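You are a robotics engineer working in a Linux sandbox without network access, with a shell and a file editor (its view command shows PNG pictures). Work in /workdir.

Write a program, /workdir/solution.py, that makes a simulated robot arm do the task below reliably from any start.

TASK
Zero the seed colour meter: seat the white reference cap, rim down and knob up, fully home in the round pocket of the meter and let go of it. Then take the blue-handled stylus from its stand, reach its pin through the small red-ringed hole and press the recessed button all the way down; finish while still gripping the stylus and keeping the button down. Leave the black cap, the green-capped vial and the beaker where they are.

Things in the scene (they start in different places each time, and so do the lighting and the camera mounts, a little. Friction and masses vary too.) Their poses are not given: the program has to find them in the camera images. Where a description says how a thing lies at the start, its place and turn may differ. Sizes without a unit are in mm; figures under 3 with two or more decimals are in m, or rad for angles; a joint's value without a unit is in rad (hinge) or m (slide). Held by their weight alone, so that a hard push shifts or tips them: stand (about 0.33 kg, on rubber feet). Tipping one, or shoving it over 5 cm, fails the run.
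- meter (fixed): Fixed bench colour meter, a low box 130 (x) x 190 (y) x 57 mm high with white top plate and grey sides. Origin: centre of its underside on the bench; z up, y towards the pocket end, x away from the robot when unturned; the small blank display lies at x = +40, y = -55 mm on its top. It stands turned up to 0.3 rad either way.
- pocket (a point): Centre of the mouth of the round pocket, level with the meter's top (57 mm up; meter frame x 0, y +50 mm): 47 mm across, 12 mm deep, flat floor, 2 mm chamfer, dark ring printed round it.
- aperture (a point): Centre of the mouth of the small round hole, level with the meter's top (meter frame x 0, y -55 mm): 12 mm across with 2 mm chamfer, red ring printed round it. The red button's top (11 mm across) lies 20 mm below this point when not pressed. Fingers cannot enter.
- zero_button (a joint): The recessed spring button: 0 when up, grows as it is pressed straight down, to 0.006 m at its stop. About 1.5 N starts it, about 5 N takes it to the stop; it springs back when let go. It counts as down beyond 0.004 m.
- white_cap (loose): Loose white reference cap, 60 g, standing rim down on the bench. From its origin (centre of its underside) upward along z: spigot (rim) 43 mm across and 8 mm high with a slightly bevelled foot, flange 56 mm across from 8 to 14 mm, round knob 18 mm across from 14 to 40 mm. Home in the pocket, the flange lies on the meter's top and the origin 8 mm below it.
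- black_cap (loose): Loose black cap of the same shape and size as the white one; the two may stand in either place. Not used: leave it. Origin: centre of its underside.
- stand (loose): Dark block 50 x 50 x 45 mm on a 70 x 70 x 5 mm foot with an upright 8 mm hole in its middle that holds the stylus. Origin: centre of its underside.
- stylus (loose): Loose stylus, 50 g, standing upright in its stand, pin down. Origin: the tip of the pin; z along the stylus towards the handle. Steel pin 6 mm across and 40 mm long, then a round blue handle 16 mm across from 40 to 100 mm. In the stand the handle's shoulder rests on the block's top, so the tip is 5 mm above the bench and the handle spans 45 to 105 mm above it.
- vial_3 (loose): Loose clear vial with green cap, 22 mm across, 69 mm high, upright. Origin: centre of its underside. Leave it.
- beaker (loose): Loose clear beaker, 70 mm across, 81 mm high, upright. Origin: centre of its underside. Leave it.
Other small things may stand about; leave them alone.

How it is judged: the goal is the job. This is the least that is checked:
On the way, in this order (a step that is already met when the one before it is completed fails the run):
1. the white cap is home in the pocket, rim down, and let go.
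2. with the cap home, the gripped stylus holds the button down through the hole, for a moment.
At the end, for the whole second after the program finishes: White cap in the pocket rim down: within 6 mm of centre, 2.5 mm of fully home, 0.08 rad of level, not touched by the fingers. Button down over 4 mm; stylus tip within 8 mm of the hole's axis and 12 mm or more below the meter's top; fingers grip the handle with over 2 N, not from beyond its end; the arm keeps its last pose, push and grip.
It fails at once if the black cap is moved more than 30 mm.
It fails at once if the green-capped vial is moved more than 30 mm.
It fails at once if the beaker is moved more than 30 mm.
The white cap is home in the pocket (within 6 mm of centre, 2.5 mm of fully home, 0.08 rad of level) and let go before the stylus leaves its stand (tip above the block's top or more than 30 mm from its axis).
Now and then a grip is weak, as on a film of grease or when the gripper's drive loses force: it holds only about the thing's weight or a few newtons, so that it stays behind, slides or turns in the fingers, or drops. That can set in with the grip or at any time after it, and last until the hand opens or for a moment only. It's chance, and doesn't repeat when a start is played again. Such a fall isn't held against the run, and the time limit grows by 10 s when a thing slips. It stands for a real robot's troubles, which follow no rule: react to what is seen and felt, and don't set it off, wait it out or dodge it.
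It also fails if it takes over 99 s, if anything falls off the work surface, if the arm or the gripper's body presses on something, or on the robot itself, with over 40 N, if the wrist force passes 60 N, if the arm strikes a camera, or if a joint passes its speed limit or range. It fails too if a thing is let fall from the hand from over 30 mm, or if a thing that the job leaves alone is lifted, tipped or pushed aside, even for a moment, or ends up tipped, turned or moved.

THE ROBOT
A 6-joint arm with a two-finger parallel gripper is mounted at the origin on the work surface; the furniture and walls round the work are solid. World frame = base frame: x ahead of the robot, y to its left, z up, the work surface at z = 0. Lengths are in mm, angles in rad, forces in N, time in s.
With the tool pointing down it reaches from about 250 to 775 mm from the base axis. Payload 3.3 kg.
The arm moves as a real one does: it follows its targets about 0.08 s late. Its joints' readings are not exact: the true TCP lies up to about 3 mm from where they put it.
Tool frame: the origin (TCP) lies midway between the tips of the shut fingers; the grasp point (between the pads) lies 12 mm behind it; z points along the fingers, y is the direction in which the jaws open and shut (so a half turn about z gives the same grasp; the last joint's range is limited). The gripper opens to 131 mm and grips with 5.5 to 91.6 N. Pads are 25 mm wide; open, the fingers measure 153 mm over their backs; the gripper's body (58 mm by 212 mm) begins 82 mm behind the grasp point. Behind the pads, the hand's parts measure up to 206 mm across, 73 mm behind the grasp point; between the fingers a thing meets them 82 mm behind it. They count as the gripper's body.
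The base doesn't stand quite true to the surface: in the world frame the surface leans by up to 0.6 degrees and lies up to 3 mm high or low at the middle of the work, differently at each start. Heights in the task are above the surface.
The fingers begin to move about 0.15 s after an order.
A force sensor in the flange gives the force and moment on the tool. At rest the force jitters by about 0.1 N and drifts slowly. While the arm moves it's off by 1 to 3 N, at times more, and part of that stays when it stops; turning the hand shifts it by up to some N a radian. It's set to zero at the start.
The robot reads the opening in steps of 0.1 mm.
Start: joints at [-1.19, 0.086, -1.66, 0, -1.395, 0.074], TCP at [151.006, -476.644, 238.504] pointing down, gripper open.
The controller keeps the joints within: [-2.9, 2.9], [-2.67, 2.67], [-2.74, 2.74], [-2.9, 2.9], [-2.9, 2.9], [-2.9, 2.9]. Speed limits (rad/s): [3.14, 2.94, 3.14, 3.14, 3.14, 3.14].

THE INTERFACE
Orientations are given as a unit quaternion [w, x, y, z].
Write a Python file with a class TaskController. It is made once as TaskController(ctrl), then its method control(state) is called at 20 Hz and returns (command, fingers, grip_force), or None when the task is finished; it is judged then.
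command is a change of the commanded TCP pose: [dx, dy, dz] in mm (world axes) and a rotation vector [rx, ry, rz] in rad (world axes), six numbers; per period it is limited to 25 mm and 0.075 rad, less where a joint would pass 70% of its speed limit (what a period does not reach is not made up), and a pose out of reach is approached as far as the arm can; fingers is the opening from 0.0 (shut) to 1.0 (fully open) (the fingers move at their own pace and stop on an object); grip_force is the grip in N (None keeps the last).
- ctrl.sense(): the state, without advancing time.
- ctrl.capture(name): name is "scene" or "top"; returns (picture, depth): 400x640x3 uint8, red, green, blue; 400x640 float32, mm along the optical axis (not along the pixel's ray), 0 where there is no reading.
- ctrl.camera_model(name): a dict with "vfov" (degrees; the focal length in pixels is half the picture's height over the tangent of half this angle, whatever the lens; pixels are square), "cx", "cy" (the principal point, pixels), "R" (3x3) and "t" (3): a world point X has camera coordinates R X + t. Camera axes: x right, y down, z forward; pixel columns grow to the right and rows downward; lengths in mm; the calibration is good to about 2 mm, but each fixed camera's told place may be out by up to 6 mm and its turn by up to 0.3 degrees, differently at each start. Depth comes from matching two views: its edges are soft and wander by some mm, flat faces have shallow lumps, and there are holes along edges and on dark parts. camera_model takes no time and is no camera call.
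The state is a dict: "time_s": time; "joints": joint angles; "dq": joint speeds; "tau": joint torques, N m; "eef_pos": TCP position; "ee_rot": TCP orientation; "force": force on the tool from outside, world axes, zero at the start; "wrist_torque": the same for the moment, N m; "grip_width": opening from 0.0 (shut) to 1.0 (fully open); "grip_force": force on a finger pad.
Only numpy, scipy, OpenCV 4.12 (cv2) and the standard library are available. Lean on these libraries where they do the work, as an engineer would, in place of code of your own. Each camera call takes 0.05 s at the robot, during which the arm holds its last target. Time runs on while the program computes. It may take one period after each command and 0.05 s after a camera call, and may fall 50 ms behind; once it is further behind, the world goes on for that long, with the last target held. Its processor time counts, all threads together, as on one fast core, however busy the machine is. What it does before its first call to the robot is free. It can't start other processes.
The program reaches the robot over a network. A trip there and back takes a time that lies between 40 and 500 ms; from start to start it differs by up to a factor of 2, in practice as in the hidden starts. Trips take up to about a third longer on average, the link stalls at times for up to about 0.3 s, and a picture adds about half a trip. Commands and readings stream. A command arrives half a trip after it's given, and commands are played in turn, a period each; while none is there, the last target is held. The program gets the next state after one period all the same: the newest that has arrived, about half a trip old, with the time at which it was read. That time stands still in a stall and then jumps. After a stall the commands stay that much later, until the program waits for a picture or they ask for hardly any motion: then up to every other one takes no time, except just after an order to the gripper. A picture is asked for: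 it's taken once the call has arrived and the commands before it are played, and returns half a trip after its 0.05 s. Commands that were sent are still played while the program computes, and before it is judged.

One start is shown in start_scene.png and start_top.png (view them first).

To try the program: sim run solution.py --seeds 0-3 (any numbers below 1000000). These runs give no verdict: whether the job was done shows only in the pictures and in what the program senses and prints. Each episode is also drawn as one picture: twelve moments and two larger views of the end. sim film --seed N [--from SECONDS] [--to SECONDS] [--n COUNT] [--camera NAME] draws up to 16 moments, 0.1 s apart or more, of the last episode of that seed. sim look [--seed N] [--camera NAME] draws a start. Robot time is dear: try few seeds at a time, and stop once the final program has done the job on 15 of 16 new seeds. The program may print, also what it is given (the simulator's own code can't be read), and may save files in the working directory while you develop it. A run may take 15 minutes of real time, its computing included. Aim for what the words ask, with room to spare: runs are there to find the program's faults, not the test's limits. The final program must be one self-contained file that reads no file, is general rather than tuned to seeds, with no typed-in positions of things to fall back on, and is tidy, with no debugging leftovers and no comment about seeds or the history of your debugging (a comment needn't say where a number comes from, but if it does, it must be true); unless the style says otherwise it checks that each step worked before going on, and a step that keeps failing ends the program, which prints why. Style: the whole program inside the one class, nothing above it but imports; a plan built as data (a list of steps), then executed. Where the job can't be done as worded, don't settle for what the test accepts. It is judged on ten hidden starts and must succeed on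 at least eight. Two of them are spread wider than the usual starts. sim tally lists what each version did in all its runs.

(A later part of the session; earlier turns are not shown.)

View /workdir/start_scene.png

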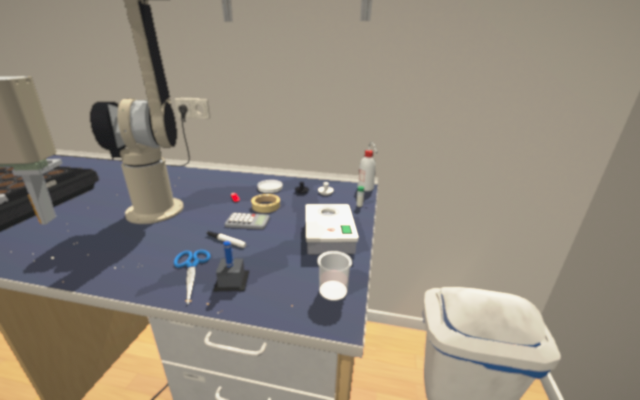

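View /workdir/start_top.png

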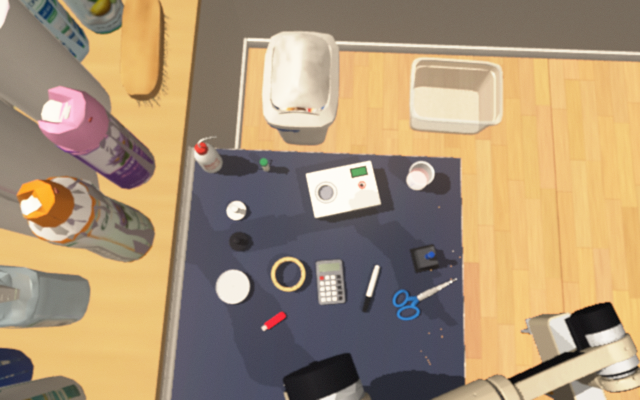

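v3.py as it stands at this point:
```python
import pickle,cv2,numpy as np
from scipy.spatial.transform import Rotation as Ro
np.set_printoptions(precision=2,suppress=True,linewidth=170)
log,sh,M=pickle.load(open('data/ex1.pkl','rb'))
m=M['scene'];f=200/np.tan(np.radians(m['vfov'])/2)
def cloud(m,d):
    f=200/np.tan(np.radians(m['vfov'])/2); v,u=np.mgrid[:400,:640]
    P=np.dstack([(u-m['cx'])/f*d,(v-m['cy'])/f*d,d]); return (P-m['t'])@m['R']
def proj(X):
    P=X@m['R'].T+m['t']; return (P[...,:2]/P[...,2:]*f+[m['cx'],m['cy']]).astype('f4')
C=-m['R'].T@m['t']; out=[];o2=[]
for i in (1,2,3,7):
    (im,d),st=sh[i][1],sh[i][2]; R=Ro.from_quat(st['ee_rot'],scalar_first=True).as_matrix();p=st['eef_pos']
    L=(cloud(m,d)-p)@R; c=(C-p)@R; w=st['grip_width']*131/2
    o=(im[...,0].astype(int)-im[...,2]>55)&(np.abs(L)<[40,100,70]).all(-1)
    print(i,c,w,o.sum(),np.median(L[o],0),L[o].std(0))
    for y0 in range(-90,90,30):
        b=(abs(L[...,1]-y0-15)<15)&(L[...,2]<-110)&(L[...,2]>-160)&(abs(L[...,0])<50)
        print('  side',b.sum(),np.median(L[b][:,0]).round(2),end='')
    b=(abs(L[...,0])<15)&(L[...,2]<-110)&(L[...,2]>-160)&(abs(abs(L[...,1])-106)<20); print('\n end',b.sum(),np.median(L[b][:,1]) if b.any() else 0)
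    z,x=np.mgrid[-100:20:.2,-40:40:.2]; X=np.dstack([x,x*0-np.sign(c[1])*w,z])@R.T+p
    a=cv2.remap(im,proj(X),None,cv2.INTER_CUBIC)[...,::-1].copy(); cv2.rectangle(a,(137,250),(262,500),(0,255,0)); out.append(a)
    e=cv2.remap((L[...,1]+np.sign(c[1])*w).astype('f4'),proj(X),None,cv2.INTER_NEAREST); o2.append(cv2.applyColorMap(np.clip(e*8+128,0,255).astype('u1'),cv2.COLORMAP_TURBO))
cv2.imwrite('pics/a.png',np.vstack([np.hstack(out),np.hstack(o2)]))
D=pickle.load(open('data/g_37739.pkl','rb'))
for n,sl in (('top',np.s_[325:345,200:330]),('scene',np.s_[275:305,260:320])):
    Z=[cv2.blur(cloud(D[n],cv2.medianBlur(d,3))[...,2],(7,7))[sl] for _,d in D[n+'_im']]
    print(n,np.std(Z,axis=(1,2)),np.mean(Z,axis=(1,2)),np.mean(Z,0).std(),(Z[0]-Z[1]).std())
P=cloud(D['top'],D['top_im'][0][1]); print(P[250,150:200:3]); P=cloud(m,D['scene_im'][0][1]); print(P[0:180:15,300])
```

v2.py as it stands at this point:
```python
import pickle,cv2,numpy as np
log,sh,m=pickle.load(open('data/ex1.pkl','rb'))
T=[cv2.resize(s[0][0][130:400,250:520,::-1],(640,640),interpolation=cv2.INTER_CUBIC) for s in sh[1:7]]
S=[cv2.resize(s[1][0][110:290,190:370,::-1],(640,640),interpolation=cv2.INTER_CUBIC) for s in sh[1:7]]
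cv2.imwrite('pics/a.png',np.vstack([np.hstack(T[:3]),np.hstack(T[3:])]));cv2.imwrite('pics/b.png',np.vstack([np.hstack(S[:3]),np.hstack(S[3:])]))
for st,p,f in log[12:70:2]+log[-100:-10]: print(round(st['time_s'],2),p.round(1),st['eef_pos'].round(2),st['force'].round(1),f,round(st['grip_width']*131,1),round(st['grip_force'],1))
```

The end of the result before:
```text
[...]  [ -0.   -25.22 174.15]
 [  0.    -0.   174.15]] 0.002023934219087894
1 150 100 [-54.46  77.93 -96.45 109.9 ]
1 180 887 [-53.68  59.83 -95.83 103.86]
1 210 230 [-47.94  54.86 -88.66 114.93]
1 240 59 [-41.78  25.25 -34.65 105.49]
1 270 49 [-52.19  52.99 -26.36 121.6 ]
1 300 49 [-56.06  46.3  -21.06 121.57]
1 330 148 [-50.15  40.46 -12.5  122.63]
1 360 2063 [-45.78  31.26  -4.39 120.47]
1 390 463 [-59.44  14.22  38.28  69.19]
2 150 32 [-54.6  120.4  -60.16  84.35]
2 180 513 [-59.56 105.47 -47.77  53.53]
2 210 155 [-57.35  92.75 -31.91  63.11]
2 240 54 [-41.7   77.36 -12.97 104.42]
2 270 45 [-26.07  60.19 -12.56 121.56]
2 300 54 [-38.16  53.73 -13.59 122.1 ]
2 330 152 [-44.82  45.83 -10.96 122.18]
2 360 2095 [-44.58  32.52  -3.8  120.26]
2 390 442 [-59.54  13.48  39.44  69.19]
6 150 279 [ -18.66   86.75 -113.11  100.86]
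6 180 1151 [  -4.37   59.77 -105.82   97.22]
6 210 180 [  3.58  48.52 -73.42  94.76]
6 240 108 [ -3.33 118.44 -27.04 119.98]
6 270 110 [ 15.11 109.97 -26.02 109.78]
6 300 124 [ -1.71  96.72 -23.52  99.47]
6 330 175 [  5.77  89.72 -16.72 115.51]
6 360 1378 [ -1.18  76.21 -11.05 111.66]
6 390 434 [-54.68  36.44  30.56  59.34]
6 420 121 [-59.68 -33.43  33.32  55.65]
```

```bash
cd /workdir; cat > solution.py <<'E'
import itertools
from collections import deque

import cv2
import numpy as np
from scipy import ndimage
from scipy.optimize import least_squares
from scipy.spatial.transform import Rotation


class TaskController:
    """Seats the white cap in the meter, then holds the zero button down with the stylus.

    Units are mm, rad, N and s. A pose is [x, y, z, yaw, lean]: the tool points down, is leant
    about its jaw axis and then turned about the vertical. Every step is a generator that yields
    one command per period and raises RuntimeError when its check fails.
    """

    PERIOD = 0.05
    UP = np.array([0.0, 0.0, 1.0])

    # The things
    METER_HALF, METER_TOP = np.array([65.0, 95.0]), 57.0
    POCKET_Y, HOLE_Y, BUTTON_TOP, BUTTON_STOP = 50.0, -55.0, 20.0, 26.0
    SPIGOT, FLANGE_TOP, FLANGE_RADIUS, KNOB_TOP, KNOB_WIDTH = 8.0, 14.0, 28.0, 40.0, 18.0
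    PIN, HANDLE, HANDLE_WIDTH, TIP_IN_STAND = 40.0, 60.0, 16.0, 5.0

    # The robot
    STROKE, PAD_WIDTH, PAD_LENGTH = 131.0, 25.0, 50.0
    SHOULDER, UPPER_ARM, FOREARM, HAND = 279.0, 392.0, 472.0, 348.0

    # Handling
    GRIP_FORCE, APPROACH_OPENING = 40.0, 46.0
    CAP_GRIP, STYLUS_GRIP = 18.0, 66.0      # TCP above the thing's origin
    TRAVEL_HEIGHT, MARGIN = 165.0, 20.0

    def __init__(self, ctrl):
        self.ctrl = ctrl
        self.cameras = {name: self.make_camera(name) for name in ("top", "scene")}
        self.history = deque(maxlen=40)
        self.state = self.pose = self.held_width = None
        self.opening, self.grip_force = self.STROKE, self.GRIP_FORCE
        self.plan = [
            dict(name="survey", run=self.survey, retry="survey", tries=3),
            dict(name="calibrate", run=self.calibrate, retry="calibrate", tries=3),
            dict(name="find cap", run=self.find_cap, retry="find cap", tries=3),
            dict(name="pick cap", run=self.pick_cap, retry="find cap", tries=4),
            dict(name="seat cap", run=self.seat_cap, retry="find cap", tries=3),
            dict(name="check cap", run=self.check_cap, retry="find cap", tries=3),
            dict(name="find stylus", run=self.find_stylus, retry="find stylus", tries=3),
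            dict(name="pick stylus", run=self.pick_stylus, retry="find stylus", tries=4),
            dict(name="press button", run=self.press_button, retry="find stylus", tries=3),
        ]
        self.commands = self.execute()

    def control(self, state):
        self.state = state
        if not self.history or state["time_s"] > self.history[-1]["time_s"]:
            self.history.append(state)
        command = next(self.commands, None)
        if command is None:
            return None
        return command, self.opening / self.STROKE, self.grip_force

    def execute(self):
        self.pose = self.measured_pose()
        names = [step["name"] for step in self.plan]
        index = 0
        while index < len(self.plan):
            step = self.plan[index]
            try:
                yield from step["run"]()
                print(f"{self.state['time_s']:5.1f} s  {step['name']}: done")
                index += 1
            except RuntimeError as fault:
                print(f"{self.state['time_s']:5.1f} s  {step['name']}: {fault}")
                step["tries"] -= 1
                if step["tries"] == 0:
                    print(f"Giving up: '{step['name']}' keeps failing ({fault}).")
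                    return
                index = names.index(step["retry"])

    # ------------------------------------------------------------------ steps

    def survey(self):
        """Find the bench and the meter while the arm is still out of the way."""
        self.top, self.side = self.look("top", 3), self.look("scene", 1)
        self.first_top = self.top
        self.view_is_fresh = True
        self.bench = self.fit_bench(self.top)
        self.meter, self.meter_axes = self.locate_meter(self.top)
        self.map_obstacles()
        yield from self.pause(self.PERIOD)

    def calibrate(self):
        """Shift the side camera to agree with the hand, and the top one to agree with that."""
        spot = self.meter + 75 * self.UP
        sight = self.cameras["scene"]["eye"] - spot
        yaw = np.arctan2(sight[1], sight[0]) + np.pi / 2 - 0.65
        self.opening = 80.0
        yield from self.move(np.r_[spot[:2], self.TRAVEL_HEIGHT - 15, yaw, 0.0])
        yield from self.settle()
        view = self.look("scene", 1)
        self.cameras["scene"]["eye"] -= self.pad_error(view)
        hole = self.on_meter(self.HOLE_Y)
        shift = self.locate_ring(self.side, hole) - self.locate_ring(self.top, hole)
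        if np.linalg.norm(shift) > 25:
            raise RuntimeError("the cameras disagree about the meter")
        self.cameras["top"]["eye"] += shift
        self.meter = self.meter + shift
        self.bench[2] += shift[2] - self.bench[:2] @ shift[:2]
        self.map_obstacles()

    def find_cap(self):
        yield from self.refresh_view()
        self.cap = self.locate_cap(self.top)

    def pick_cap(self):
        grip = self.cap + self.CAP_GRIP * self.UP
        home = self.on_meter(self.POCKET_Y) + (self.CAP_GRIP - self.SPIGOT) * self.UP
        self.carry_height = self.highest_between(grip, home, 42, 34) + 10 + self.CAP_GRIP
        turn = self.choose_turn(grip, home, self.carry_height, 34)
        yield from self.grasp(np.r_[grip, turn], self.KNOB_WIDTH)
        yield from self.move_to_height(self.carry_height)

    def seat_cap(self):
        home = self.on_meter(self.POCKET_Y) + (self.CAP_GRIP - self.SPIGOT) * self.UP
        yield from self.move(np.r_[home[:2], self.pose[2:]], speed=180)
        yield from self.insert(home + self.SPIGOT * self.UP, 4.5, self.SPIGOT + 6)
        yield from self.release()

    def check_cap(self):
        yield from self.refresh_view()

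    def find_stylus(self):
        yield from self.refresh_view()
        self.tip = self.locate_standing_stylus(self.top)

    def pick_stylus(self):
        grip = self.tip + self.STYLUS_GRIP * self.UP
        mouth = self.on_meter(self.HOLE_Y) + self.STYLUS_GRIP * self.UP
        self.carry_height = self.highest_between(grip, mouth, 20, 22) + 14 + self.STYLUS_GRIP
        turn = self.choose_turn(grip, mouth - self.BUTTON_STOP * self.UP, self.carry_height, 40)
        yield from self.grasp(np.r_[grip, turn], self.HANDLE_WIDTH)
        yield from self.move_to_height(self.carry_height, speed=60)

    def press_button(self):
        mouth = self.on_meter(self.HOLE_Y) + self.STYLUS_GRIP * self.UP
        yield from self.move(np.r_[mouth[:2], self.pose[2:]], speed=180)
        yield from self.settle()
        self.look("scene", 1)
        yield from self.insert(mouth, 12, self.BUTTON_STOP + 6)
        yield from self.pause(1.0)
        self.look("scene", 1)

    # ------------------------------------------------------------------ handling

    def grasp(self, pose, width):
        self.opening, self.grip_force = self.APPROACH_OPENING, self.GRIP_FORCE
        self.view_is_fresh = False
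        yield from self.travel(pose)
        yield from self.move(pose, speed=120)
        yield from self.settle()
        self.opening = width + 8
        yield from self.pause(0.2)
        self.opening = 0.0
        yield from self.pause(0.5)
        yield from self.wait_for(lambda: self.state["grip_force"] > 0.6 * self.grip_force, 1.5)
        if abs(self.width() - width) > 4:
            raise RuntimeError(f"the fingers closed to {self.width():.1f} mm, not {width:.0f} mm")
        self.held_width = width

    def release(self):
        self.held_width = None
        self.opening = max(self.opening, self.APPROACH_OPENING)
        yield from self.wait_for(lambda: self.width() > self.APPROACH_OPENING - 12, 2.0)

    def refresh_view(self):
        """Take new pictures with the empty hand aside, if anything may have moved."""
        if self.view_is_fresh:
            return
        yield from self.release()
        aside = np.array([300.0, -380.0, self.TRAVEL_HEIGHT, -np.pi / 2, 0.0])
        yield from self.travel(aside)
        self.top, self.side = self.look("top", 2), self.look("scene", 1)
        self.view_is_fresh = True

    def insert(self, mouth, enough, deepest):
        """Lower the held thing into an opening; where it lands on the rim, try round about."""
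        angles = np.pi / 2 + np.pi / 3 * np.array([0, 3, 1, 4, 2, 5])
        for offset in np.vstack([[0, 0], 5.0 * np.c_[np.cos(angles), np.sin(angles)]]):
            yield from self.move_to_height(mouth[2] + 4, speed=50)
            yield from self.move(np.r_[mouth[:2] + offset, self.pose[2:]])
            yield from self.settle()
            self.free_force = self.recent("force", 0.2).mean(0)
            yield from self.feel_down(mouth[2] - deepest, 8.0)
            if mouth[2] - self.state["eef_pos"][2] > enough:
                return
        raise RuntimeError("it does not go in")

    def feel_down(self, lowest, push):
        """Go down until the push is felt, giving way sideways.

        The target never leads the arm by much, which bounds the force however late readings are.
        """
        sag = self.state["eef_pos"] - self.pose[:3]
        firm = 0
        for _ in range(int(14 / self.PERIOD)):
            force = self.state["force"] - self.free_force
            at = self.state["eef_pos"] - sag
            sinking = np.ptp(self.recent("eef_pos", 0.3)[:, 2]) > 0.15
            firm = firm + 1 if force[2] > push and not sinking else 0
            if firm >= 4 or at[2] < lowest + 0.7:
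                return
            goal = self.pose.copy()
            lead = 2.2 if force[2] < push else 1.5
            goal[2] = max(goal[2] - 0.3, at[2] - lead, lowest)
            if np.linalg.norm(force[:2]) > 1.5 + 0.25 * abs(force[2]):
                goal[:2] += np.clip(0.3 * (at[:2] + 0.08 * force[:2] - goal[:2]), -0.2, 0.2)
            yield from self.command(goal)

    # ------------------------------------------------------------------ motion

    @staticmethod
    def orientation(turn):
        return Rotation.from_euler("ZYX", [turn[0], turn[1], np.pi])

    def measured_pose(self):
        turn = Rotation.from_quat(self.state["ee_rot"], scalar_first=True).as_euler("ZYX")[:2]
        if self.pose is not None:
            turn[0] = np.unwrap([self.pose[3], turn[0]])[1]
        return np.r_[self.state["eef_pos"], turn]

    def width(self):
        return self.state["grip_width"] * self.STROKE

    def recent(self, key, seconds):
        since = self.state["time_s"] - seconds
        count = max(3, sum(state["time_s"] >= since for state in self.history))
        return np.array([state[key] for state in self.history][-count:])

    def command(self, pose):
        """Send one period's motion, provided that what was gripped is still there."""
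        if self.held_width and self.width() < self.held_width - 5:
            self.held_width = None
            raise RuntimeError("it slipped out of the fingers")
        turn = self.orientation(pose[3:]) * self.orientation(self.pose[3:]).inv()
        change = np.r_[pose[:3] - self.pose[:3], turn.as_rotvec()]
        self.pose = pose
        yield change

    def pause(self, seconds):
        yield from self.wait_for(lambda: False, seconds)

    def wait_for(self, condition, seconds):
        for _ in range(round(seconds / self.PERIOD)):
            if condition():
                return
            yield from self.command(self.pose)

    def move(self, goal, speed=300.0):
        """Straight move with a smooth start and stop, at the given mean speed."""
        start, change = self.pose, goal - self.pose
        distance, angle = np.linalg.norm(change[:3]), np.hypot(change[3], 2 * change[4])
        if distance < 0.1 and angle < 0.001:
            return
        seconds = max(distance / speed, np.sqrt(distance / 220), angle / 0.85, np.sqrt(angle / 1.5))
        for phase in np.linspace(0, np.pi, int(seconds / self.PERIOD) + 2)[1:]:
            yield from self.command(start + change * (1 - np.cos(phase)) / 2)

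    def move_to_height(self, z, speed=150.0):
        yield from self.move(np.r_[self.pose[:2], z, self.pose[3:]], speed)

    def travel(self, pose):
        """Go to above the pose, clear over everything on the bench."""
        if self.pose[2] < self.TRAVEL_HEIGHT - 20:
            yield from self.move_to_height(self.TRAVEL_HEIGHT)
        yield from self.move(np.r_[pose[:2], self.TRAVEL_HEIGHT, pose[3:]])

    def settle(self):
        """Wait for the arm to come to rest, and make up any motion that the controller cut."""
        def still():
            return np.ptp(self.recent("eef_pos", 0.2), axis=0).max() < 0.25

        def there():
            error = self.measured_pose() - self.pose
            return np.linalg.norm(error[:3]) < 1.5 and np.abs(error[3:]).max() < 0.01

        for _ in range(3):
            yield from self.pause(0.35)
            yield from self.wait_for(lambda: still() and there(), 1.6)
            if there():
                return
            goal, self.pose = self.pose, self.measured_pose()
            yield from self.move(goal, speed=60)
        raise RuntimeError("the arm does not reach its target")

    # ------------------------------------------------------------------ room for the arm

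    def map_obstacles(self):
        points = np.vstack([self.cloud(view).reshape(-1, 3) for view in (self.top, self.side)])
        points = points[(self.height(points) > 18) & (points[:, 2] < 650) & (points[:, 0] > 200)]
        bearing = np.arctan2(points[:, 1], points[:, 0])
        own_arm = (bearing < -0.5) & (points[:, 2] > 150)
        points = points[~own_arm & (np.hypot(points[:, 0], points[:, 1]) < 1000)]
        cells = np.round(points / 5).astype(int) @ [1, 1000, 1000000]
        self.obstacles = points[np.unique(cells, return_index=True)[1]]

    def obstacles_except(self, centre, radius):
        distance = np.linalg.norm(self.obstacles[:, :2] - centre[:2], axis=1)
        return self.obstacles[(distance > radius) | (self.obstacles[:, 2] > centre[2] + 70)]

    def highest_between(self, start, end, half_width, own_radius):
        points = self.obstacles_except(start, own_radius)
        line, offsets = (end - start)[:2], points[:, :2] - start[:2]
        share = np.clip(offsets @ line / max(line @ line, 1.0), 0, 1)
        near = np.linalg.norm(offsets - np.outer(share, line), axis=1) < half_width
        return points[near & (points[:, 2] < 250), 2].max(initial=self.meter[2])

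    def clearance(self, points, place, turn):
        """Least gap between the points and the fingers, the hand or the wrist."""
        tool = self.orientation(turn).as_matrix()
        wrist = place - self.HAND * tool[:, 2]
        reach = wrist - self.SHOULDER * self.UP
        span, bearing = np.linalg.norm(reach), np.arctan2(reach[1], reach[0])
        if not 300 < span < self.UPPER_ARM + self.FOREARM - 25 or abs(bearing - turn[0]) > 2.5:
            return -np.inf
        pitch = np.arcsin(reach[2] / span) - np.arccos(
            (self.FOREARM ** 2 + span ** 2 - self.UPPER_ARM ** 2) / (2 * self.FOREARM * span))
        forearm = Rotation.from_euler("ZY", [bearing, -pitch]).apply([1, 0, 0])
        hinge = np.cross(forearm, tool[:, 2])
        if np.linalg.norm(hinge) < 0.45:
            return -np.inf
        hinge /= np.linalg.norm(hinge)
        along = np.clip((points - wrist) @ hinge, 0, 100)
        gaps = [np.linalg.norm(points - wrist - np.outer(along, hinge), axis=1) - 45]
        local = (points - place) @ tool
        for middle, half in ((-55, (5, 25, 35)), (-140, (29, 106, 55))):
            gaps.append(np.linalg.norm(np.maximum(abs(local - middle * self.UP) - half, 0), axis=1))
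        return np.min(gaps, initial=np.inf)

    def roomiest(self, options, room):
        """The first option with room enough, or else the one with the most."""
        best, most = None, 3.0
        for option in options:
            gap = room(option)
            if gap >= self.MARGIN:
                return option
            if gap > most:
                best, most = option, gap
        if best is None:
            raise RuntimeError("there is no room for the hand")
        return best

    def choose_turn(self, start, end, height, own_radius):
        """Yaw and lean for a whole transfer; jaws across the side camera's view are preferred."""
        points = self.obstacles_except(start, own_radius)
        points = points[(abs(points - (start + end) / 2) < abs(end - start) / 2 + 220)[:, :2].all(1)]
        places = [start, *np.linspace(np.r_[start[:2], height], np.r_[end[:2], height], 4)]
        turns = itertools.product(-np.pi / 2 + 0.2 * np.arange(-6, 12), (0, .15, -.15, .3, -.3))
        turns = sorted(turns, key=lambda turn: abs(turn[0] + np.pi / 2) + 3 * abs(turn[1]))
        return self.roomiest(
            turns, lambda turn: min(self.clearance(points, place, turn) for place in places))

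    # ------------------------------------------------------------------ camera geometry

    def make_camera(self, name):
        model = self.ctrl.camera_model(name)
        focal = 200 / np.tan(np.radians(model["vfov"]) / 2)
        lens = np.array([[focal, 0, model["cx"]], [0, focal, model["cy"]], [0, 0, 1]])
        matrix = lens @ model["R"]
        rows, columns = np.mgrid[:400, :640]
        rays = np.dstack([columns, rows, np.ones_like(rows)]) @ np.linalg.inv(matrix).T
        return dict(matrix=matrix, rays=rays, eye=-np.transpose(model["R"]) @ model["t"])

    def look(self, name, frames):
        """Colour and depth, averaged over some frames; depth is NaN where there is none."""
        pictures, depths = zip(*(self.ctrl.capture(name) for _ in range(frames)))
        count = np.count_nonzero(depths, axis=0)
        depth = np.sum(depths, axis=0) / np.where(count > 0, count, np.nan)
        return dict(camera=self.cameras[name], depth=depth,
                    colour=np.mean(pictures, axis=0, dtype=np.float32))

    @staticmethod
    def cloud(view):
        return view["camera"]["eye"] + view["camera"]["rays"] * view["depth"][..., None]

    @staticmethod
    def sample(view, image, points):
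        """The image's values at a 2-D array of world points."""
        pixels = (points - view["camera"]["eye"]) @ view["camera"]["matrix"].T
        pixels = np.float32(pixels[..., :2] / pixels[..., 2:])
        return cv2.remap(np.float32(image), pixels, None, cv2.INTER_LINEAR)

    @staticmethod
    def patch(centre, axes, half, step):
        """A square grid of points in the plane of two axes."""
        ticks = np.arange(-half, half + step / 2, step)
        return centre + np.dstack(np.meshgrid(ticks, ticks, indexing="ij")) @ axes

    @staticmethod
    def blobs(mask, least):
        count, labels, stats, _ = cv2.connectedComponentsWithStats(np.uint8(mask))
        return [labels == i for i in range(1, count) if stats[i, cv2.CC_STAT_AREA] >= least]

    def height(self, points):
        return points[..., 2] - points[..., :2] @ self.bench[:2] - self.bench[2]

    def at_height(self, view, rays, height):
        """Where rays of the view's camera are at a height above the bench."""
        eye = view["camera"]["eye"]
        climb = rays[..., 2] - rays[..., :2] @ self.bench[:2]
        return eye + rays * ((height - self.height(eye)) / climb)[..., None]

    def level_axes(self, yaw=0.0):
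        flat = np.array([[np.cos(yaw), np.sin(yaw)], [-np.sin(yaw), np.cos(yaw)]])
        return np.c_[flat, flat @ self.bench[:2]]

    def on_meter(self, y):
        return self.meter + y * self.meter_axes[1]

    # ------------------------------------------------------------------ finding things

    def fit_bench(self, view):
        points = self.cloud(view)[::3, ::3].reshape(-1, 3)
        points = points[(abs(points[:, 2]) < 25) & (np.hypot(points[:, 0], points[:, 1]) < 850)]
        if len(points) < 500:
            raise RuntimeError("the bench is not in view")
        terms = np.c_[points[:, :2], np.ones(len(points))]
        return least_squares(lambda plane: terms @ plane - points[:, 2],
                             [0, 0, np.median(points[:, 2])], jac=lambda _: terms.copy(),
                             loss="cauchy", f_scale=2.5, x_scale="jac").x

    def bright_edge(self, view, points, normals):
        """Move outline points along their normals to where bright gives way to dark."""
        ticks = np.arange(-10, 10.1, 0.5)
        lines = points[:, None] + ticks[:, None] * normals[:, None]
        profiles = self.sample(view, view["colour"].min(2), lines)
        inner, outer = profiles[:, :8].max(1), profiles[:, -8:].min(1)
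        inside = np.count_nonzero(profiles > ((inner + outer) / 2)[:, None], axis=1)
        edge = points + normals * (ticks[0] + 0.5 * (inside - 0.5))[:, None]
        return edge[:, :2], inner > 1.5 * outer

    def locate_meter(self, view):
        """Centre and axes of the meter's top: roughly by height, then by the plate's outline."""
        level = np.uint8(abs(self.height(self.cloud(view)) - self.METER_TOP) < 12)
        level = cv2.morphologyEx(cv2.medianBlur(level, 3), cv2.MORPH_OPEN, np.ones((9, 9)))
        for blob in self.blobs(level, 1500):
            points = self.at_height(view, view["camera"]["rays"][blob], self.METER_TOP)
            middle, size, degrees = cv2.minAreaRect(np.float32(points[:, :2]))
            if np.allclose(sorted(size), 2 * self.METER_HALF, atol=25):
                break
        else:
            raise RuntimeError("the meter is not in view")
        fit = np.r_[middle, np.radians((degrees + 45) % 90 - 45)]
        normals = np.repeat([[1, 0], [-1, 0], [0, 1], [0, -1]], 30, axis=0)
        spread = np.tile(np.linspace(-0.85, 0.85, 30), 4)[:, None]
        outline = (normals + spread * normals[:, ::-1]) * self.METER_HALF

        def misfit(guess):
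            local = (edge - guess[:2]) @ self.level_axes(guess[2])[:, :2].T
            return ((local - outline) * normals).sum(1)[clear]

        for _ in range(2):
            centre, axes = self.above_bench(fit, self.METER_TOP), self.level_axes(fit[2])
            edge, clear = self.bright_edge(view, centre + outline @ axes, normals @ axes)
            if clear.mean() < 0.5:
                raise RuntimeError("the meter's outline is unclear")
            fit = least_squares(misfit, fit, loss="cauchy").x
        return self.above_bench(fit, self.METER_TOP), self.level_axes(fit[2])

    def above_bench(self, place, height):
        return np.r_[place[:2], self.bench @ np.r_[place[:2], 1] + height]

    def locate_ring(self, view, guess):
        """Centre of the red ring as one camera sees it."""
        points = self.cloud(view).reshape(-1, 3)
        local = (points - self.meter) @ self.meter_axes.T
        heights = self.height(points[(abs(local - [0, -35]) < 42).all(1)])
        heights = heights[abs(heights - self.METER_TOP) < 25]
        if len(heights) < 50:
            raise RuntimeError("the meter's top is hidden")
        grid = self.patch(self.above_bench(guess, np.median(heights)), self.level_axes(), 36, 0.5)
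        colour = self.sample(view, view["colour"], grid)
        red = colour[..., 0] - colour[..., 1]
        red -= np.median(red)
        if red.max() < 12:
            raise RuntimeError("the red ring is not in view")
        peak = grid[ndimage.maximum_position(cv2.GaussianBlur(red, (0, 0), 12))]
        weights = np.clip(red / red.max() - 0.2, 0, 0.3) * (np.linalg.norm(grid - peak, axis=2) < 22)
        return np.average(grid.reshape(-1, 3), axis=0, weights=weights.ravel())

    def pad_error(self, view):
        """Where the camera sees the far finger's orange pad, less where the arm puts it."""
        tool = self.orientation(self.measured_pose()[3:]).as_matrix().T
        middle = self.state["eef_pos"] - self.PAD_LENGTH / 2 * tool[2]
        eye = view["camera"]["eye"]
        normal = tool[1] * np.sign((eye - middle) @ tool[1])
        pad = middle - normal * self.width() / 2
        grid = self.patch(pad, tool[::2], 55, 0.5)
        colour = self.sample(view, view["colour"], grid)
        ahead = self.sample(view, (self.cloud(view) - pad) @ normal, grid)
        orange = colour[..., 0] - colour[..., 2]
        size = (int(2 * self.PAD_LENGTH) + 1, int(2 * self.PAD_WIDTH) + 1)
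        rough = grid[ndimage.maximum_position(cv2.blur(orange * (abs(ahead) < 20), size))]
        local = abs((grid - rough) @ tool[::2].T)
        core = (local < [6, 18]).all(2) & np.isfinite(ahead)
        if not core.any() or np.median(orange[core]) < 30:
            raise RuntimeError("the finger pad is not in view")
        weights = np.clip(orange / np.median(orange[core]) - 0.4, 0, 0.3) * (local < [19, 31]).all(2)
        ray = np.average(grid.reshape(-1, 3), axis=0, weights=weights.ravel()) - eye
        return eye + ray * (1 + np.median(ahead[core]) / (ray @ normal)) - pad

    def locate_cap(self, view):
        """Origin of the white cap on the bench: a bright disc of its size with a knob on it."""
        heights, white = self.height(self.cloud(view)), view["colour"].min(2)
        plate = np.median(self.sample(view, white, self.patch(self.meter, self.meter_axes, 60, 5)))
        mask = ndimage.binary_fill_holes((white > 0.65 * plate) & (heights > 3) & (heights < 46))
        angles = np.linspace(0, 2 * np.pi, 48, endpoint=False)
        normals = np.c_[np.cos(angles), np.sin(angles)] @ self.level_axes()
        for blob in self.blobs(ndimage.binary_opening(mask, iterations=4), 150):
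            centre = self.at_height(view, view["camera"]["rays"][blob].mean(0), self.FLANGE_TOP - 2)
            edge, clear = self.bright_edge(view, centre + self.FLANGE_RADIUS * normals, normals)
            if clear.mean() < 0.5:
                continue
            fit = least_squares(lambda xy: np.hypot(*(edge[clear] - xy).T) - self.FLANGE_RADIUS,
                                centre[:2], loss="cauchy")
            flange, knob = np.nanpercentile(heights[blob], [40, 98])
            if np.median(abs(fit.fun)) < 2 and abs(flange - self.FLANGE_TOP) < 7 and knob > 26:
                return self.above_bench(fit.x, 0.0)
        raise RuntimeError("the white cap is not standing in view")

    @staticmethod
    def blue(view):
        hue, saturation, value = cv2.split(cv2.cvtColor(view["colour"], cv2.COLOR_RGB2HSV))
        return (abs(hue - 222) < 16) & (saturation > 0.5) & (value > 50)

    def locate_standing_stylus(self, view):
        heights = self.height(self.cloud(view))
        for blob in self.blobs(self.blue(view), 15):
            if blob.sum() < 150 and np.mean((heights[blob] > 50) & (heights[blob] < 120)) > 0.3:
                middle = self.TIP_IN_STAND + self.PIN + self.HANDLE / 2
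                centre = self.at_height(view, view["camera"]["rays"][blob].mean(0), middle)
                return self.above_bench(centre, self.TIP_IN_STAND)
        raise RuntimeError("the stylus is not in view")
E
cat > off.py <<'E'
import pickle,numpy as np,cv2,time,glob,sys
from solution import TaskController as T
np.set_printoptions(precision=2,suppress=True,linewidth=170)
class C:
    def __init__(s,D): s.D=D; s.i={'top':0,'scene':0}
    def camera_model(s,n): return s.D[n]
    def capture(s,n): s.i[n]+=1; return s.D[n+'_im'][s.i[n]-1]
if __name__=='__main__':
  for k in (37739,28674,39577,29447):
    D=pickle.load(open(f'data/g_{k}.pkl','rb')); t=T(C(D)); t0=time.process_time(); t.control(D['st']); print('cpu',time.process_time()-t0,len(t.obstacles))
    h=t.on_meter(-55); print(t.bench*[1e3,1e3,1],t.fit_bench(t.side)*[1e3,1e3,1],h,t.locate_ring(t.top,h)-h,t.locate_ring(t.side,h)-h)
    c=t.locate_cap(t.top); s=t.locate_standing_stylus(t.top); print(c,s)
    t0=time.time();g=c+[0,0,18];H=t.highest_between(g,t.on_meter(50),42,34); print(H,t.choose_turn(g,t.on_meter(50),H+28,34),time.time()-t0)
    g=s+[0,0,66];H=t.highest_between(g,h,20,22); print(H,t.choose_turn(g,h,H+80,40))
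E
OMP_NUM_THREADS=1 python3 off.py
```

```text
cpu 0.08282482000000002 29423
[-0.92  5.88  6.22] [-4.02 12.81 13.73] [509.28 -59.59  62.4 ] [ 1.16  2.29 -1.54] [-0.22 -2.2   5.41]
[548.41 368.56   7.89] [ 448.68 -293.17    9.09]
Traceback (most recent call last):
  File "/workdir/off.py", line 13, in <module>
    t0=time.time();g=c+[0,0,18];H=t.highest_between(g,t.on_meter(50),42,34); print(H,t.choose_turn(g,t.on_meter(50),H+28,34),time.time()-t0)
                                                                                     ~~~~~~~~~~~~~^^^^^^^^^^^^^^^^^^^^^^^^^^
  File "/workdir/solution.py", line 362, in choose_turn
    return self.roomiest(
           ~~~~~~~~~~~~~^
  File "/workdir/solution.py", line 352, in roomiest
    raise RuntimeError("there is no room for the hand")
RuntimeError: there is no room for the hand
```

```bash
cd /workdir; cat > o2.py <<'E'
from off import *
D=pickle.load(open(f'data/g_37739.pkl','rb')); t=T(C(D)); t.control(D['st'])
c=t.locate_cap(t.top);g=c+[0,0,18];P=t.obstacles_except(g,34)
im=np.zeros((800,1600,3),'u1')
for p in P[np.argsort(P[:,2])]:
    col=cv2.applyColorMap(np.uint8([[min(p[2],255)]]),cv2.COLORMAP_TURBO)[0,0].tolist()
    if p[1]>100 and 350<p[0]<750:
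        cv2.circle(im,(int((p[0]-350)*2),int((500-p[1])*2)),2,col,-1); cv2.circle(im,(800+int((p[1]-100)*2),int(800-p[2]*2)),2,col,-1)
cv2.circle(im,(int((c[0]-350)*2),int((500-c[1])*2)),56,(255,255,255))
h=t.on_meter(-55)
o=[t.sample(v,v['colour'],t.patch(t.meter+[0,0,dz],t.meter_axes,99.9,.25)).astype('u1')[:800,:800,::-1].copy() for v,dz in((t.top,0),(t.side,5.4))]
for a in o: cv2.rectangle(a,(20,140),(780,660),(255,0,0)); cv2.circle(a,(180,400),32,(255,0,0)); cv2.circle(a,(600,400),102,(255,0,0))
cv2.imwrite('pics/a.png',np.vstack([im,np.hstack(o)]))
for l in (0,.15,-.15,.3,-.3,.45,-.45): print(l,np.array([t.clearance(P,g,(y,l)) for y in -np.pi/2+.2*np.arange(-4,10)]))
E
python3 o2.py
```

View /workdir/pics/a.png

```text
0 [ -inf  -inf  -inf -42.2 -42.2 -42.2 -42.2 -42.2 -42.2 -42.2 -42.2 -42.2 -42.2 -42.2]
0.15 [  -inf   -inf   -inf -20.78 -20.77 -21.9  -26.93 -29.73 -36.65 -42.53 -42.53 -43.28 -42.12 -43.67]
-0.15 [  -inf   -inf   -inf -42.26 -43.54 -42.26 -43.85 -43.79 -44.3  -44.22 -43.02 -43.9  -42.9  -41.99]
0.3 [  -inf   -inf -41.73 -23.52  -2.28 -12.01 -14.76  -7.59   0.   -14.35 -31.31 -44.21 -42.46 -43.42]
-0.3 [  -inf   -inf   -inf -16.02 -11.96 -14.86 -21.8  -32.41 -42.92 -43.48 -43.03 -42.72 -38.12 -26.22]
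0.45 [  -inf   -inf -34.92 -14.71  -7.   -16.19 -13.67   0.     0.   -11.02 -18.65 -41.63 -41.98 -42.48]
-0.45 [  -inf   -inf   -inf   -inf   0.     0.     0.     0.   -16.12 -35.87 -43.32 -41.41 -21.83 -19.25]
```

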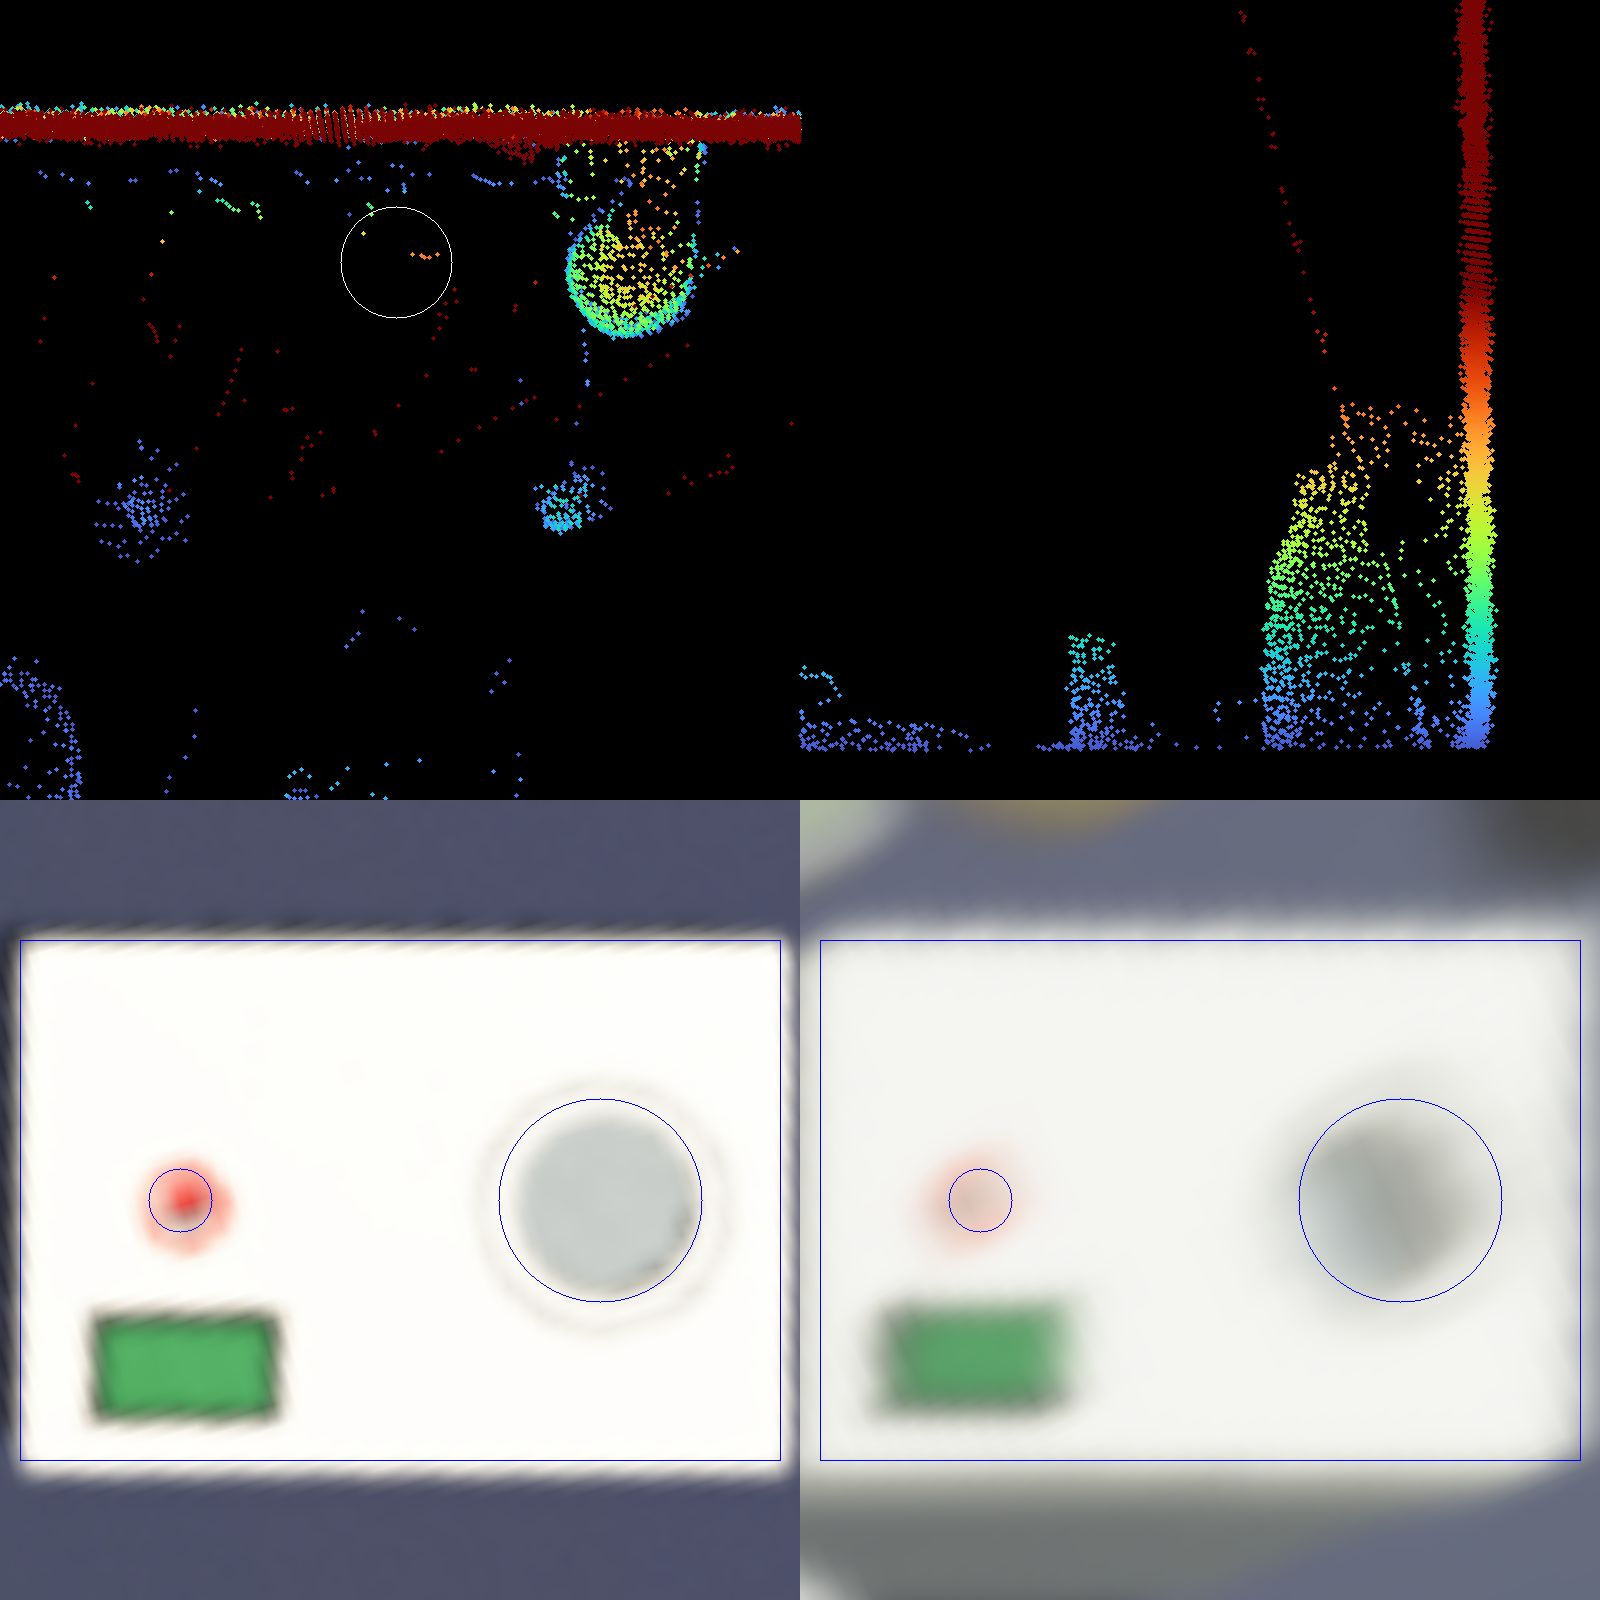

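```bash
cd /workdir; python3 - <<'E'
s=open('solution.py').read()
s=s.replace('''        points = np.vstack([self.cloud(view).reshape(-1, 3) for view in (self.top, self.side)])
''','''        points = np.vstack([self.solid_points(view) for view in (self.top, self.side)])
''')
s=s.replace('''    @staticmethod
    def sample(''','''    def solid_points(self, view):
        """The cloud without the stray points that depth edges leave in mid-air."""
        depth = cv2.medianBlur(np.float32(np.nan_to_num(view["depth"])), 3)
        jump = cv2.morphologyEx(depth, cv2.MORPH_GRADIENT, np.ones((3, 3)))
        return self.cloud(view)[(jump < 45) & (abs(view["depth"] - depth) < 10)]

    @staticmethod
    def sample(''')
s=s.replace('self.sample(view, view["colour"].min(2), lines)','self.sample(view, cv2.cvtColor(view["colour"], cv2.COLOR_RGB2GRAY), lines)')
s=s.replace(' - self.locate_ring(self.top, hole)',' - hole')
s=s.replace('(0, .15, -.15, .3, -.3))','0.1 * np.arange(-4, 5))')
s=s.replace('''        yield from self.grasp(np.r_[grip, turn], self.KNOB_WIDTH)
        yield from self.move_to_height(self.carry_height)
''','''        corner = self.PAD_WIDTH / 2 * abs(np.sin(turn[1]))
        self.hold = (self.CAP_GRIP + corner) * self.UP
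        yield from self.grasp(np.r_[self.cap + self.hold, turn], self.KNOB_WIDTH)
        yield from self.move_to_height(self.carry_height + corner)
''')
s=s.replace('''        home = self.on_meter(self.POCKET_Y) + (self.CAP_GRIP - self.SPIGOT) * self.UP
        yield from self.move(''','''        home = self.on_meter(self.POCKET_Y) + self.hold - self.SPIGOT * self.UP
        yield from self.move(''')
open('solution.py','w').write(s)
E
OMP_NUM_THREADS=1 python3 off.py; python3 o2.py
cat > harness.py <<'E'

import pickle as _pk, time as _t
_Base=TaskController
class _Rec:
    def __init__(s,c,o): s.c=c; s.o=o
    def camera_model(s,n): return s.c.camera_model(n)
    def sense(s): return s.c.sense()
    def capture(s,n):
        r=s.c.capture(n); s.o._shots.append((n,r,s.o.state,{k:v['eye'].copy() for k,v in s.o.cameras.items()})); return r
class TaskController(_Base):
    def __init__(s,c):
        s._shots=[];s._log=[]; super().__init__(_Rec(c,s))
    def _save(s):
        m={n:s.ctrl.camera_model(n) for n in('top','scene')}
        if not hasattr(s,'_fn'): s._fn='data/%s_%d.pkl'%(TAG,abs(m['top']['t'][0])*1000); print(s._fn)
        _pk.dump(dict(m=m,log=s._log,shots=s._shots,v={k:getattr(s,k,None) for k in('meter','meter_axes','bench','cap','tip','hold')}),open(s._fn,'wb'))
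    def control(s,st):
        try: r=super().control(st)
        except Exception:
            s._save(); raise
        s._log.append((st,s.pose.copy(),s.opening,s.grip_force))
        if r is None or np.linalg.norm(st['force'])>35: s._save()
        return r
E
cat > probe.py <<'E'
_B2=TaskController
class TaskController(_B2):
    def insert(s,mouth,enough,deepest):
        yield from super().insert(mouth,enough,deepest)
        print('  end rel mouth',(s.state['eef_pos']-mouth).round(1),(s.state['force']-s.free_force).round(1))
        if enough<10: return
        end=s.pose.copy(); s.look('scene',1)
        yield from s.move_to_height(mouth[2]-9,50); yield from s.settle()
        for ax in (0,1):
            c=s.pose.copy();w=[]
            for sg in (1,-1):
                f0=s.recent('force',.2).mean(0)
                for i in range(80):
                    if (s.state['force']-f0)[ax]*sg<-1.3: break
                    g=s.pose.copy();g[ax]+=sg*.15; yield from s.command(g)
                w.append(s.state['eef_pos'][ax]-mouth[ax]); yield from s.move(c); yield from s.pause(.7)
            print('  TRUTH axis',ax,np.round(w,1),'centre',round(np.mean(w),2))
            c[ax]=mouth[ax]+np.mean(w); yield from s.move(c); yield from s.pause(.6)
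E
cat > go.sh <<'E'
# usage: go.sh tag seeds [extra]
(cat solution.py; echo "TAG='$1'"; cat harness.py $3) > dev.py; sim run dev.py --seeds $2
E
```

```text
cpu 0.08124625000000002 28339
[-0.92  5.88  6.22] [-4.02 12.81 13.73] [509.16 -59.64  62.4 ] [ 1.31  2.32 -1.55] [-0.12 -2.09  5.38]
[546.62 368.16   7.89] [ 448.68 -293.17    9.09]
71.21324429638969 (np.float64(-1.9707963267948965), np.float64(0.4)) 0.6222851276397705
69.88474707482317 (np.float64(-1.5707963267948966), np.float64(0.0))
cpu 0.07183929 27302
[-8.88  3.28  5.19] [-7.48  5.88  4.33] [569.75 -11.    57.09] [-2.04  0.36 -1.6 ] [ 5.   -8.21 -1.04]
[569.16 318.59   1.18] [ 514.95 -194.79    4.97]
62.13387755885651 (np.float64(-1.7707963267948965), np.float64(0.2)) 0.19370508193969727
59.081389695008056 (np.float64(-1.5707963267948966), np.float64(0.0))
cpu 0.06715764000000002 26983
[ 3.04  9.7  -0.69] [ 2.81 14.33 -0.9 ] [524.5  -27.71  57.64] [1.83 2.84 0.78] [-4.92 -0.04 -0.34]
[577.81 234.52   3.34] [ 502.73 -190.23    4.  ]
65.31994803553653 (np.float64(-1.5707963267948966), np.float64(0.0)) 0.01428675651550293
64.08870144218872 (np.float64(-1.5707963267948966), np.float64(0.0))
cpu 0.06573749000000007 28331
[ 7.62 -0.38 -9.11] [ 11.78   2.57 -10.3 ] [563.84 -44.95  52.2 ] [0.57 2.07 0.39] [1.03 4.84 0.33]
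[584.94 163.91  -4.72] [ 523.05 -327.8    -0.  ]
58.34873166590637 (np.float64(-1.5707963267948966), np.float64(0.0)) 0.006562948226928711
56.59973200151671 (np.float64(-1.5707963267948966), np.float64(0.0))
0 [ -inf  -inf  -inf -43.4 -43.4 -43.4 -43.4 -43.4 -43.4 -43.4 -43.4 -43.4 -43.4 -43.4]
0.15 [  -inf   -inf   -inf -19.81 -20.69 -21.26 -26.44 -29.57 -36.28 -43.8  -42.76 -43.74 -43.42 -43.6 ]
-0.15 [  -inf   -inf   -inf -41.79 -42.74 -43.05 -44.78 -43.77 -42.9  -42.74 -43.36 -43.55 -42.72 -41.84]
0.3 [  -inf   -inf  11.86   0.     0.     0.     0.     0.     0.   -14.   -31.08 -43.52 -41.66 -43.93]
-0.3 [  -inf   -inf   -inf -16.65 -12.41 -15.79 -22.59 -33.66 -41.65 -44.71 -42.49 -42.79 -39.13 -25.34]
0.45 [  -inf   -inf  24.68   5.33   0.     0.     0.     0.     0.     0.   -17.93 -40.2  -42.71 -42.39]
-0.45 [  -inf   -inf   -inf   -inf   0.     0.     0.     0.   -16.07 -36.55 -43.2  -41.04 -21.71  -0.09]
```

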